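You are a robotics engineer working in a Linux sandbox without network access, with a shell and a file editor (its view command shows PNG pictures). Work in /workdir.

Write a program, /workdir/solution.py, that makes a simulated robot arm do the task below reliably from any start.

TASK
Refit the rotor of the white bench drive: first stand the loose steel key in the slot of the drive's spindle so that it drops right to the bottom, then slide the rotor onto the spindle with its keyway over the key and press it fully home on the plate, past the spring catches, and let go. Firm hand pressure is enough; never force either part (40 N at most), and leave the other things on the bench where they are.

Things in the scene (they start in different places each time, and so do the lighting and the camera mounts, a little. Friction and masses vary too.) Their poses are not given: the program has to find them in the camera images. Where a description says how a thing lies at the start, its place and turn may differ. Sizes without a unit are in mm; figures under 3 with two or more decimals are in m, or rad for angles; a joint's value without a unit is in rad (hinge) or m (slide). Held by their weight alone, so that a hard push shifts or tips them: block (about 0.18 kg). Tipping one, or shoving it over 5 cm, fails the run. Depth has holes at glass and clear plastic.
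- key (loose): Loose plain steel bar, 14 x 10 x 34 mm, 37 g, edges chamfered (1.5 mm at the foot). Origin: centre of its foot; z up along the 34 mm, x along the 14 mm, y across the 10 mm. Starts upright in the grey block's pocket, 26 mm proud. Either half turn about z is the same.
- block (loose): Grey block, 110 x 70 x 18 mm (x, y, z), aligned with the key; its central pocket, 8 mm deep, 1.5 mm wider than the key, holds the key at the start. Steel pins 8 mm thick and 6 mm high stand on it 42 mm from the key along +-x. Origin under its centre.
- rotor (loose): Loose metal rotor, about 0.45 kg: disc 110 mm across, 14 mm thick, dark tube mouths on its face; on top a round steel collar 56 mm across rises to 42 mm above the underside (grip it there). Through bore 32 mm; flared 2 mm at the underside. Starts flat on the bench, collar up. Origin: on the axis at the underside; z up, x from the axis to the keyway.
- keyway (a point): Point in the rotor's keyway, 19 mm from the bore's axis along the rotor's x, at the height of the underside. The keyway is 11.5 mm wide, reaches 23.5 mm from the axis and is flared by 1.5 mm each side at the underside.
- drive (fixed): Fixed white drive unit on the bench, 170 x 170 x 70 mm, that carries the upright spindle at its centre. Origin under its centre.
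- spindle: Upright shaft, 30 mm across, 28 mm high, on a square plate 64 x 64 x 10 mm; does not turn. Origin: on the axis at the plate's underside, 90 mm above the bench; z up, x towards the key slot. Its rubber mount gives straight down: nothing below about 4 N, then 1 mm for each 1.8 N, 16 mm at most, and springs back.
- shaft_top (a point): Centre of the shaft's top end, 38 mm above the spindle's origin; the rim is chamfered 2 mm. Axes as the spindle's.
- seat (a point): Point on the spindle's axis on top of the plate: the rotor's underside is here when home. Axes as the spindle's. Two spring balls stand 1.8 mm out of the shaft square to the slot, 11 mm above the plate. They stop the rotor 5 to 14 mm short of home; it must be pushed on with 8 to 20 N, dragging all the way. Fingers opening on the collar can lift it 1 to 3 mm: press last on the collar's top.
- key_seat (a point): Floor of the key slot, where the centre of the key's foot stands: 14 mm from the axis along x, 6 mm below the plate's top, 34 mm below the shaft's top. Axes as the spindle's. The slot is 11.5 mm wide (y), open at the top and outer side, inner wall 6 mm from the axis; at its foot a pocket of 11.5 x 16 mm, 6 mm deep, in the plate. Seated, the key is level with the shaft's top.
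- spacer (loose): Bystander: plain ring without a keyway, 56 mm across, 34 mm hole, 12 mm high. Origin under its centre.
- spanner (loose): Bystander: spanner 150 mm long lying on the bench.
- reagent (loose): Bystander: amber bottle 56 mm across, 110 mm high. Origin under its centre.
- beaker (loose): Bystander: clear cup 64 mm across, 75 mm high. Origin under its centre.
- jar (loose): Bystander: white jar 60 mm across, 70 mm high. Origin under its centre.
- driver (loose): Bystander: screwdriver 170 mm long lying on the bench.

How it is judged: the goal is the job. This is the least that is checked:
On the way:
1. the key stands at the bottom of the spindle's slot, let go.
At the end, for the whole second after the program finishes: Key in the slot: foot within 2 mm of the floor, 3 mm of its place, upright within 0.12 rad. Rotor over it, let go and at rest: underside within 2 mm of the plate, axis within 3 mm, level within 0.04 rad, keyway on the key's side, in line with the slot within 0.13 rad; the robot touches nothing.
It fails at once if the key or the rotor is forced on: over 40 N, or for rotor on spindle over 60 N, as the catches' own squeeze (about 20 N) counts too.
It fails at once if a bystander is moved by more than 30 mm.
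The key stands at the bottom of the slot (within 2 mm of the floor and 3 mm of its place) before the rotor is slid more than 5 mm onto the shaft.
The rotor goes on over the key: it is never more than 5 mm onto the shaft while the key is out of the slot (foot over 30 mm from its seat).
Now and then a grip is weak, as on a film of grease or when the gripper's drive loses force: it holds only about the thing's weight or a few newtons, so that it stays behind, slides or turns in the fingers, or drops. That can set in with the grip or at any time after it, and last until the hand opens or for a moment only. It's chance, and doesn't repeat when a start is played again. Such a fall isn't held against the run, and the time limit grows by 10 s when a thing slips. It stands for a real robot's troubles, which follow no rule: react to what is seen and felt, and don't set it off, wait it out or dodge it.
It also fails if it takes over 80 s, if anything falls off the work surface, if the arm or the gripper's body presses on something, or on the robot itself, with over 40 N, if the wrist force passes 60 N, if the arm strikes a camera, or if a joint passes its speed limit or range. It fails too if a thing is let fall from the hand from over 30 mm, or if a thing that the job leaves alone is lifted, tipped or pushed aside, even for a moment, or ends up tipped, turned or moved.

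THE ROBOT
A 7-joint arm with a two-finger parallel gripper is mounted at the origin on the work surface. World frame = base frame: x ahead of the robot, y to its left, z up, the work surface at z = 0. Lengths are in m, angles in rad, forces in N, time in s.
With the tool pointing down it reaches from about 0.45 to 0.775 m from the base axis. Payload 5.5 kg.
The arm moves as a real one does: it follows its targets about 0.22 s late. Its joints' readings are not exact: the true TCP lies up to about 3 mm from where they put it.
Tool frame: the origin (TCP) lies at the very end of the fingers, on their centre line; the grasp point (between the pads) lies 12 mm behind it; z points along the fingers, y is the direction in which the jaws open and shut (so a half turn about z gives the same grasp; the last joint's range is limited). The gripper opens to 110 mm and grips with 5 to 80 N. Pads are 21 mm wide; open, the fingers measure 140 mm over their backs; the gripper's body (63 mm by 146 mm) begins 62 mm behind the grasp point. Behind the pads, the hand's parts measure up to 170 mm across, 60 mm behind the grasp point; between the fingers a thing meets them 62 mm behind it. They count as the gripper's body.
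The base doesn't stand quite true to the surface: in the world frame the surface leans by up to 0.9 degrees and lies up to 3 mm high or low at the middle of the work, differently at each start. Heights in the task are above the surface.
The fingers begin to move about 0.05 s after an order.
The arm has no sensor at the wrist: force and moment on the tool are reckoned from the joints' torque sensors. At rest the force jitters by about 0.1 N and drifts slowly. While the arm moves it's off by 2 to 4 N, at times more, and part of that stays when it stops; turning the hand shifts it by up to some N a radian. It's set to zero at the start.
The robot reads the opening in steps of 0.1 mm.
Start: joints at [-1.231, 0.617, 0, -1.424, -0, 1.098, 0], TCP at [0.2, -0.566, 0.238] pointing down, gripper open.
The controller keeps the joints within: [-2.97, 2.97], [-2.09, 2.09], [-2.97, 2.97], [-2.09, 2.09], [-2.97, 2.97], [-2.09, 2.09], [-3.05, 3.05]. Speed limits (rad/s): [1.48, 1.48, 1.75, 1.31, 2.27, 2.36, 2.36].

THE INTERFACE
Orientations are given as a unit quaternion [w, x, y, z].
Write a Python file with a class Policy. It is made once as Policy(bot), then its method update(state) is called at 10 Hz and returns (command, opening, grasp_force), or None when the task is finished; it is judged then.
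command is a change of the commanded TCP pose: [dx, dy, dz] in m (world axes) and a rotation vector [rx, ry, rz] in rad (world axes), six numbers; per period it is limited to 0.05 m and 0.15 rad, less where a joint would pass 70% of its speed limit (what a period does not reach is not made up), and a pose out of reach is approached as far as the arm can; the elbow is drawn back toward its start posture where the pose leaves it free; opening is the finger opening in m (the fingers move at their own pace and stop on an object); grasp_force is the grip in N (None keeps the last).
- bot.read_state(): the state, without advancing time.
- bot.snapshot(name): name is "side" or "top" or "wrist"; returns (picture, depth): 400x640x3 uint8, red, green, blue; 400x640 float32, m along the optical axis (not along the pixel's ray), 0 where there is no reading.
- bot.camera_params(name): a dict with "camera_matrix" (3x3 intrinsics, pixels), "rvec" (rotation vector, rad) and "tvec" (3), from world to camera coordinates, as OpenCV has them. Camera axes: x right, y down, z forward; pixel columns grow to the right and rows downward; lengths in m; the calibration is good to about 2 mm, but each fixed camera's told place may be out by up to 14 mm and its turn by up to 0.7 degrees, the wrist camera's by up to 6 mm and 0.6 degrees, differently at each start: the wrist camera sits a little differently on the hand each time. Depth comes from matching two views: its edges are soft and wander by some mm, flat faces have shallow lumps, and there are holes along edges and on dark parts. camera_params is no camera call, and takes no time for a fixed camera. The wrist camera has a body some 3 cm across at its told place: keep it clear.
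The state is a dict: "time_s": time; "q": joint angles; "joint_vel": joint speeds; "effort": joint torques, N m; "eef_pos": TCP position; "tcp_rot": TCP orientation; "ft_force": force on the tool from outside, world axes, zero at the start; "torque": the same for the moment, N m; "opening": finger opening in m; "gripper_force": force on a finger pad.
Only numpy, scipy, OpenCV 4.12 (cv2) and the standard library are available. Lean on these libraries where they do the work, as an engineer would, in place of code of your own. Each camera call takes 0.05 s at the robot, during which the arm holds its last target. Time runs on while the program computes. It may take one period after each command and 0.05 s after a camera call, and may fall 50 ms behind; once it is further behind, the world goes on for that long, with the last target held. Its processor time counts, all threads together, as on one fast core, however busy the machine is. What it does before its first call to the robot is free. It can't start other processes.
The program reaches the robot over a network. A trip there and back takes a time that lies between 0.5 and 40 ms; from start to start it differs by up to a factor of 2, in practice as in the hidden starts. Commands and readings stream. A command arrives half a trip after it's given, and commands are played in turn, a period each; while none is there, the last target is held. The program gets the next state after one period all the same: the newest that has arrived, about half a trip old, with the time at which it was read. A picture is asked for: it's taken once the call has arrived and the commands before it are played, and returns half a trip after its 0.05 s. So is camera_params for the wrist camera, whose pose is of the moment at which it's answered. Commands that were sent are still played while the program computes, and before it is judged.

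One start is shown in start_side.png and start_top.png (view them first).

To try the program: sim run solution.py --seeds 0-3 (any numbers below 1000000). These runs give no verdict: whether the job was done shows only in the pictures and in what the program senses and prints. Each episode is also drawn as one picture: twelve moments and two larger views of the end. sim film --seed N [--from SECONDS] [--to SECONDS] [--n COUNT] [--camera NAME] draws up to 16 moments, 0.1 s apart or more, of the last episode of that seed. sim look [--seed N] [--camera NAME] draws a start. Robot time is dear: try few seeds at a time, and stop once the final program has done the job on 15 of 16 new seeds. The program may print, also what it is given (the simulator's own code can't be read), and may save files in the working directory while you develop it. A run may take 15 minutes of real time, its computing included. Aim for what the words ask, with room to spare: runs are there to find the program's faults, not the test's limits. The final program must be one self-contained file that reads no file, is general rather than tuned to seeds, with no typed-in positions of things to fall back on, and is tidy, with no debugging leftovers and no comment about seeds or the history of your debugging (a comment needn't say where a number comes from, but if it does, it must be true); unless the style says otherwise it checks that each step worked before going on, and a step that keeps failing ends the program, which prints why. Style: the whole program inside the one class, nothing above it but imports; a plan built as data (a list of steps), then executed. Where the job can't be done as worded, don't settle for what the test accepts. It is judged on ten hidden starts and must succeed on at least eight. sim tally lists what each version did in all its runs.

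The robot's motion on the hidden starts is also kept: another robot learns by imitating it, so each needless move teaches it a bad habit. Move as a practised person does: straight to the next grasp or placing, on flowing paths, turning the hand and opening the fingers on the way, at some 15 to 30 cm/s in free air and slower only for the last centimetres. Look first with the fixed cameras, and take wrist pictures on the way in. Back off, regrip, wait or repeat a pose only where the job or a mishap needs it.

View /workdir/start_side.png

View /workdir/start_top.png

```bash
cd /workdir; ls -la; sim --help; sim run --help; sim look --help; sim film --help; nproc; python3 -c "import numpy,scipy,cv2;print(numpy.__version__,scipy.__version__,cv2.__version__)"; python3 -c "import matplotlib"
```

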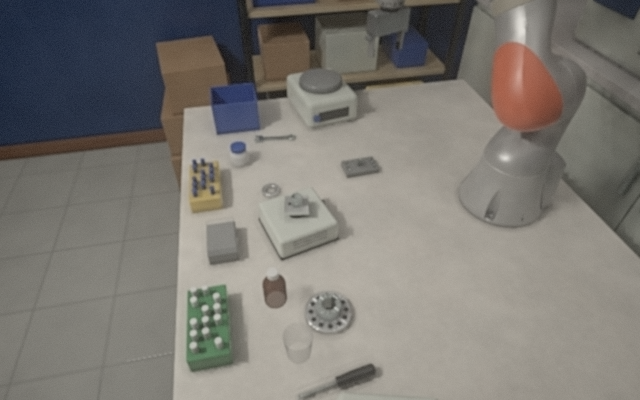

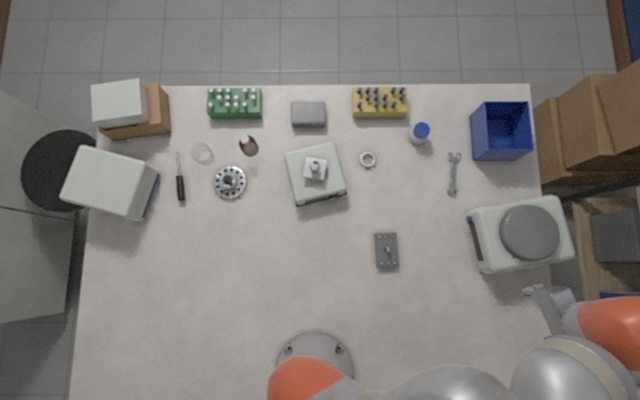

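```text
total 628
drwxr-xr-x  3 agent agent   4096 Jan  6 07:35 .
drwxr-xr-x 23 root  root    4096 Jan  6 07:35 ..
drwxr-xr-x  2 agent agent   4096 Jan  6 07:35 pics
-rw-r--r--  1 agent agent 314500 Jan  1  1970 start_side.png
-rw-r--r--  1 agent agent 312307 Jan  1  1970 start_top.png
usage: sim [-h] {run,look,film,tally} ...

positional arguments:
  {run,look,film,tally}

options:
  -h, --help            show this help message and exit
usage: sim run [-h] [--seeds SEEDS] [--film] program

positional arguments:
  program

options:
  -h, --help     show this help message and exit
  --seeds SEEDS
  --film
usage: sim look [-h] [--seed SEED] [--camera CAMERA]

options:
  -h, --help       show this help message and exit
  --seed SEED
  --camera CAMERA
usage: sim film [-h] [--seed SEED] [--from START] [--to STOP] [--n N]
                [--camera CAMERA]

options:
  -h, --help       show this help message and exit
  --seed SEED
  --from START
  --to STOP
  --n N
  --camera CAMERA
4
2.3.5 1.16.1 4.12.0
Traceback (most recent call last):
  File "<string>", line 1, in <module>
    import matplotlib
ModuleNotFoundError: No module named 'matplotlib'
```

```bash
cd /workdir; for s in 1 2 3 4 5 6; do sim look --seed $s --camera top; done; sim look --seed 1 --camera wrist; ls -la pics; sim tally
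```

```text
picture: /workdir/pics/look_1.png
picture: /workdir/pics/look_2.png
picture: /workdir/pics/look_3.png
picture: /workdir/pics/look_4.png
picture: /workdir/pics/look_5.png
picture: /workdir/pics/look_6.png
picture: /workdir/pics/look_7.png
total 2208
drwxr-xr-x 2 agent agent   4096 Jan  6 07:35 .
drwxr-xr-x 3 agent agent   4096 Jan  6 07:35 ..
-rw-r--r-- 1 agent agent 313488 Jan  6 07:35 look_1.png
-rw-r--r-- 1 agent agent 322875 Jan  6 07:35 look_2.png
-rw-r--r-- 1 agent agent 313324 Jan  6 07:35 look_3.png
-rw-r--r-- 1 agent agent 315906 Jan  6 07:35 look_4.png
-rw-r--r-- 1 agent agent 322056 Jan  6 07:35 look_5.png
-rw-r--r-- 1 agent agent 320004 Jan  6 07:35 look_6.png
-rw-r--r-- 1 agent agent 329582 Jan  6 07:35 look_7.png
no runs yet
```

```bash
cd /workdir; python3 -c "
import cv2,numpy as np
im=[cv2.imread(f'pics/look_{i}.png') for i in range(1,8)];im.append(im[0]*0)
cv2.imwrite('m.png',np.vstack([np.hstack(im[i:i+2]) for i in (0,2,4,6)]))"
```

View /workdir/m.png

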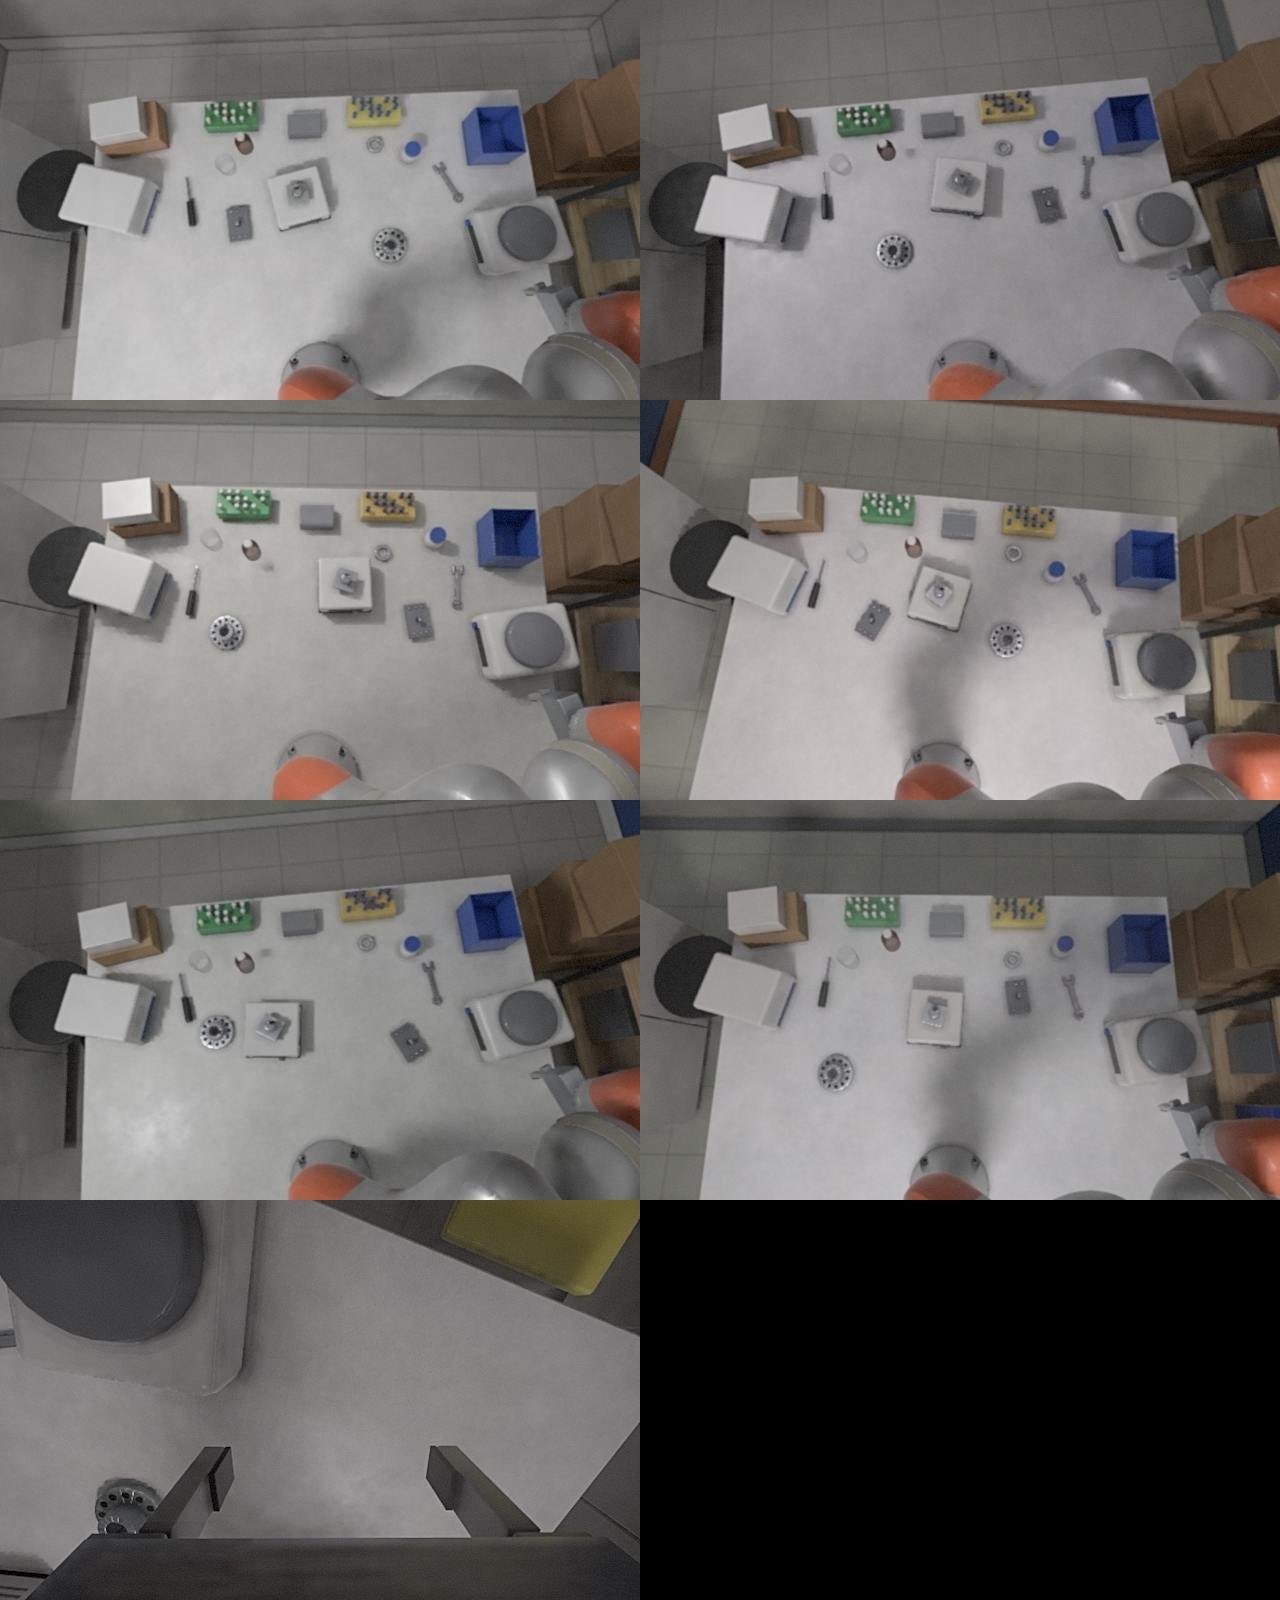

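```bash
cd /workdir; mkdir -p d; cat > cap0.py <<'E'
import numpy as np, pickle, time
class Policy:
    def __init__(s,bot): s.b=bot
    def update(s,st):
        o={'st':st}
        for n in('top','side','wrist'):
            o[n]=(s.b.snapshot(n),s.b.camera_params(n))
        import os
        k=len([f for f in os.listdir('/workdir/d') if f.startswith('s')])
        pickle.dump(o,open('/workdir/d/s%d.pkl'%(time.time_ns()%10**12),'wb'))
        print(st); print({n:o[n][1] for n in('top','side','wrist')})
        return None
E
time sim run cap0.py --seeds 1-4; ls d pics
```

```text
seed 1: ran (1.47 s)
  peaks (forces smoothed over 0.04 s; joint_speed as a share of its limit): {'wrist_N': 0.02, 'joint_speed': 0.0}
  printed:
    {'time_s': 0.0, 'q': array([-1.23099803e+00,  6.17305081e-01,  2.06336062e-06, -1.42440702e+00,
            3.11614812e-06,  1.09830457e+00, -4.56906479e-06]), 'joint_vel': array([-0.00106414,  0.00037754,  0.00125842,  0.00127409,  0.00043064,
            0.00068056,  0.00054587]), 'effort': array([ 6.81763641e-01, -6.00616331e+01,  2.75934568e-02,  2.48147802e+01,
           -5.36264678e-01,  1.54176402e-02,  6.44509328e-02]), 'eef_pos': array([ 0.1999869 , -0.56571206,  0.23750469]), 'tcp_rot': array([ 6.44529088e-04,  5.77363880e-01,  8.16486576e-01, -4.53339671e-04]), 'ft_force': array([0., 0., 0.]), 'torque': array([ 0.00454228, -0.01039252,  0.00307473]), 'gripper_force': 0.0, 'opening': 0.11055000000000001}
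    {'top': {'camera_matrix': array([[378.04842371,   0.        , 315.22192258],
           [  0.        , 378.04842371, 196.41232984],
           [  0.        ,   0.        ,   1.        ]]), 'rvec': array([ 2.06358308, -2.14966825,  0.21105603]), 'tvec': array([0.03370734, 0.55800917, 1.14525107])}, 'side': {'camera_matrix': array([[422.24297297,   0.        , 318.80830173],
           [  0.        , 422.24297297, 202.98030036],
           [  0.        ,   0.        ,   1.        ]]), 'rvec': array([ 0.29464226,  2.78460261, -1.22944907]), 'tvec': array([ 0.54355838, -0.0057452 ,  1.30113381])}, 'wrist': {'camera_matrix': array([[276.43120096,   0.        , 316.1372275 ],
           [  0.        , 276.43120096, 197.04069288],
           [  0.        ,   0.        ,   1.        ]]), 'rvec': array([-0.5154587 ,  3.00405733,  0.48813287]), 'tvec': array([0.0110543 , 0.52866209, 0.57222447])}}
seed 2: ran (1.47 s)
  peaks (forces smoothed over 0.04 s; joint_speed as a share of its limit): {'wrist_N': 0.03, 'joint_speed': 0.0}
  printed:
    {'time_s': 0.0, 'q': array([-1.23098337e+00,  6.17305584e-01,  9.10622963e-06, -1.42439728e+00,
           -8.73647618e-06,  1.09831326e+00,  2.61903212e-06]), 'joint_vel': array([ 0.00081214,  0.0003118 ,  0.00052614, -0.00025467,  0.00025447,
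            0.00109585,  0.00026666]), 'effort': array([-4.11097352e-01, -5.99401288e+01, -6.03156291e-01,  2.48179736e+01,
           -6.36310809e-01, -2.51692104e-02, -1.13679160e-02]), 'eef_pos': array([ 0.19999676, -0.56571069,  0.23750786]), 'tcp_rot': array([ 6.42888118e-04,  5.77356289e-01,  8.16491944e-01, -4.56135174e-04]), 'ft_force': array([0., 0., 0.]), 'torque': array([ 0.00114396,  0.0059681 , -0.00325045]), 'gripper_force': 0.0, 'opening': 0.11055000000000001}
    {'top': {'camera_matrix': array([[378.04842371,   0.        , 315.22192258],
           [  0.        , 378.04842371, 196.41232984],
           [  0.        ,   0.        ,   1.        ]]), 'rvec': array([ 1.99154342, -2.21050824,  0.23710655]), 'tvec': array([0.04847801, 0.57474182, 1.14740998])}, 'side': {'camera_matrix': array([[422.24297297,   0.        , 318.80830173],
           [  0.        , 422.24297297, 202.98030036],
           [  0.        ,   0.        ,   1.        ]]), 'rvec': array([ 0.22636273,  2.82688688, -1.20437082]), 'tvec': array([0.57831744, 0.0077665 , 1.300875  ])}, 'wrist': {'camera_matrix': array([[276.43120096,   0.        , 316.1372275 ],
           [  0.        , 276.43120096, 197.04069288],
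           [  0.        ,   0.        ,   1.        ]]), 'rvec': array([-0.51545884,  3.00405732,  0.48813255]), 'tvec': array([0.0110592 , 0.52866586, 0.57222086])}}
seed 3: ran (1.47 s)
  peaks (forces smoothed over 0.04 s; joint_speed as a share of its limit): {'wrist_N': 0.03, 'joint_speed': 0.0}
  printed:
    {'time_s': 0.0, 'q': array([-1.23099397e+00,  6.17303575e-01, -1.89220777e-06, -1.42439837e+00,
            1.76555179e-05,  1.09829880e+00,  6.33188687e-06]), 'joint_vel': array([ 1.21831046e-06,  4.00292759e-04, -1.18391357e-04, -9.75682758e-04,
            2.04140459e-04, -2.86633813e-04, -1.53925260e-04]), 'effort': array([-9.11936228e-01, -6.02388833e+01, -8.52585583e-01,  2.45938601e+01,
           -6.63527663e-01,  4.95835324e-02,  7.92254329e-02]), 'eef_pos': array([ 0.19999252, -0.56571627,  0.23750868]), 'tcp_rot': array([ 6.54110246e-04,  5.77370682e-01,  8.16481759e-01, -4.53579948e-04]), 'ft_force': array([0., 0., 0.]), 'torque': array([-0.00302308, -0.00420263, -0.00642655]), 'gripper_force': 0.0, 'opening': 0.11055000000000001}
    {'top': {'camera_matrix': array([[378.04842371,   0.        , 315.22192258],
           [  0.        , 378.04842371, 196.41232984],
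           [  0.        ,   0.        ,   1.        ]]), 'rvec': array([ 2.13593028, -2.08771663,  0.20510558]), 'tvec': array([-0.00514908,  0.54759618,  1.15482151])}, 'side': {'camera_matrix': array([[422.24297297,   0.        , 318.80830173],
           [  0.        , 422.24297297, 202.98030036],
           [  0.        ,   0.        ,   1.        ]]), 'rvec': array([ 0.25197387,  2.78871314, -1.27951873]), 'tvec': array([0.53927505, 0.03251293, 1.28403903])}, 'wrist': {'camera_matrix': array([[276.43120096,   0.        , 316.1372275 ],
           [  0.        , 276.43120096, 197.04069288],
           [  0.        ,   0.        ,   1.        ]]), 'rvec': array([-0.51545837,  3.00405751,  0.48813255]), 'tvec': array([0.01105734, 0.52866261, 0.57222536])}}
seed 4: ran (1.47 s)
  peaks (forces smoothed over 0.04 s; joint_speed as a share of its limit): {'wrist_N': 0.03, 'joint_speed': 0.0}
  printed:
    {'time_s': 0.0, 'q': array([-1.23099549e+00,  6.17305629e-01,  6.01709008e-06, -1.42438972e+00,
            5.32633292e-06,  1.09829803e+00, -1.75314852e-05]), 'joint_vel': array([-3.34487419e-04, -5.25930807e-04, -4.50162606e-04,  4.71883093e-04,
            3.28259421e-04,  5.63366389e-04,  7.11981884e-06]), 'effort': array([ 5.27617635e-01, -6.02890917e+01, -1.51886338e-01,  2.46944658e+01,
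           -6.21783535e-01,  9.70884073e-02, -2.87150955e-02]), 'eef_pos': array([ 0.19999423, -0.56571989,  0.23751054]), 'tcp_rot': array([ 6.55266072e-04,  5.77356640e-01,  8.16491685e-01, -4.58328562e-04]), 'ft_force': array([0., 0., 0.]), 'torque': array([ 0.01193679, -0.0085735 ,  0.01281874]), 'gripper_force': 0.0, 'opening': 0.11055000000000001}
    {'top': {'camera_matrix': array([[378.04842371,   0.        , 315.22192258],
           [  0.        , 378.04842371, 196.41232984],
           [  0.        ,   0.        ,   1.        ]]), 'rvec': array([ 2.19034833, -2.02031766,  0.22112787]), 'tvec': array([-0.03731942,  0.560793  ,  1.14561687])}, 'side': {'camera_matrix': array([[422.24297297,   0.        , 318.80830173],
           [  0.        , 422.24297297, 202.98030036],
           [  0.        ,   0.        ,   1.        ]]), 'rvec': array([ 0.30480317,  2.76639713, -1.20669965]), 'tvec': array([0.52692822, 0.0164956 , 1.30856445])}, 'wrist': {'camera_matrix': array([[276.43120096,   0.        , 316.1372275 ],
           [  0.        , 276.43120096, 197.04069288],
           [  0.        ,   0.        ,   1.        ]]), 'rvec': array([-0.51545888,  3.00405747,  0.48813245]), 'tvec': array([0.01105185, 0.52866143, 0.57222447])}}
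4 run
d:
s955011214500.pkl
s955115132143.pkl
s955143140662.pkl
s955163087521.pkl

pics:
look_1.png
look_2.png
look_3.png
look_4.png
look_5.png
look_6.png
look_7.png

real	0m3.645s
user	0m0.024s
sys	0m0.004s
```

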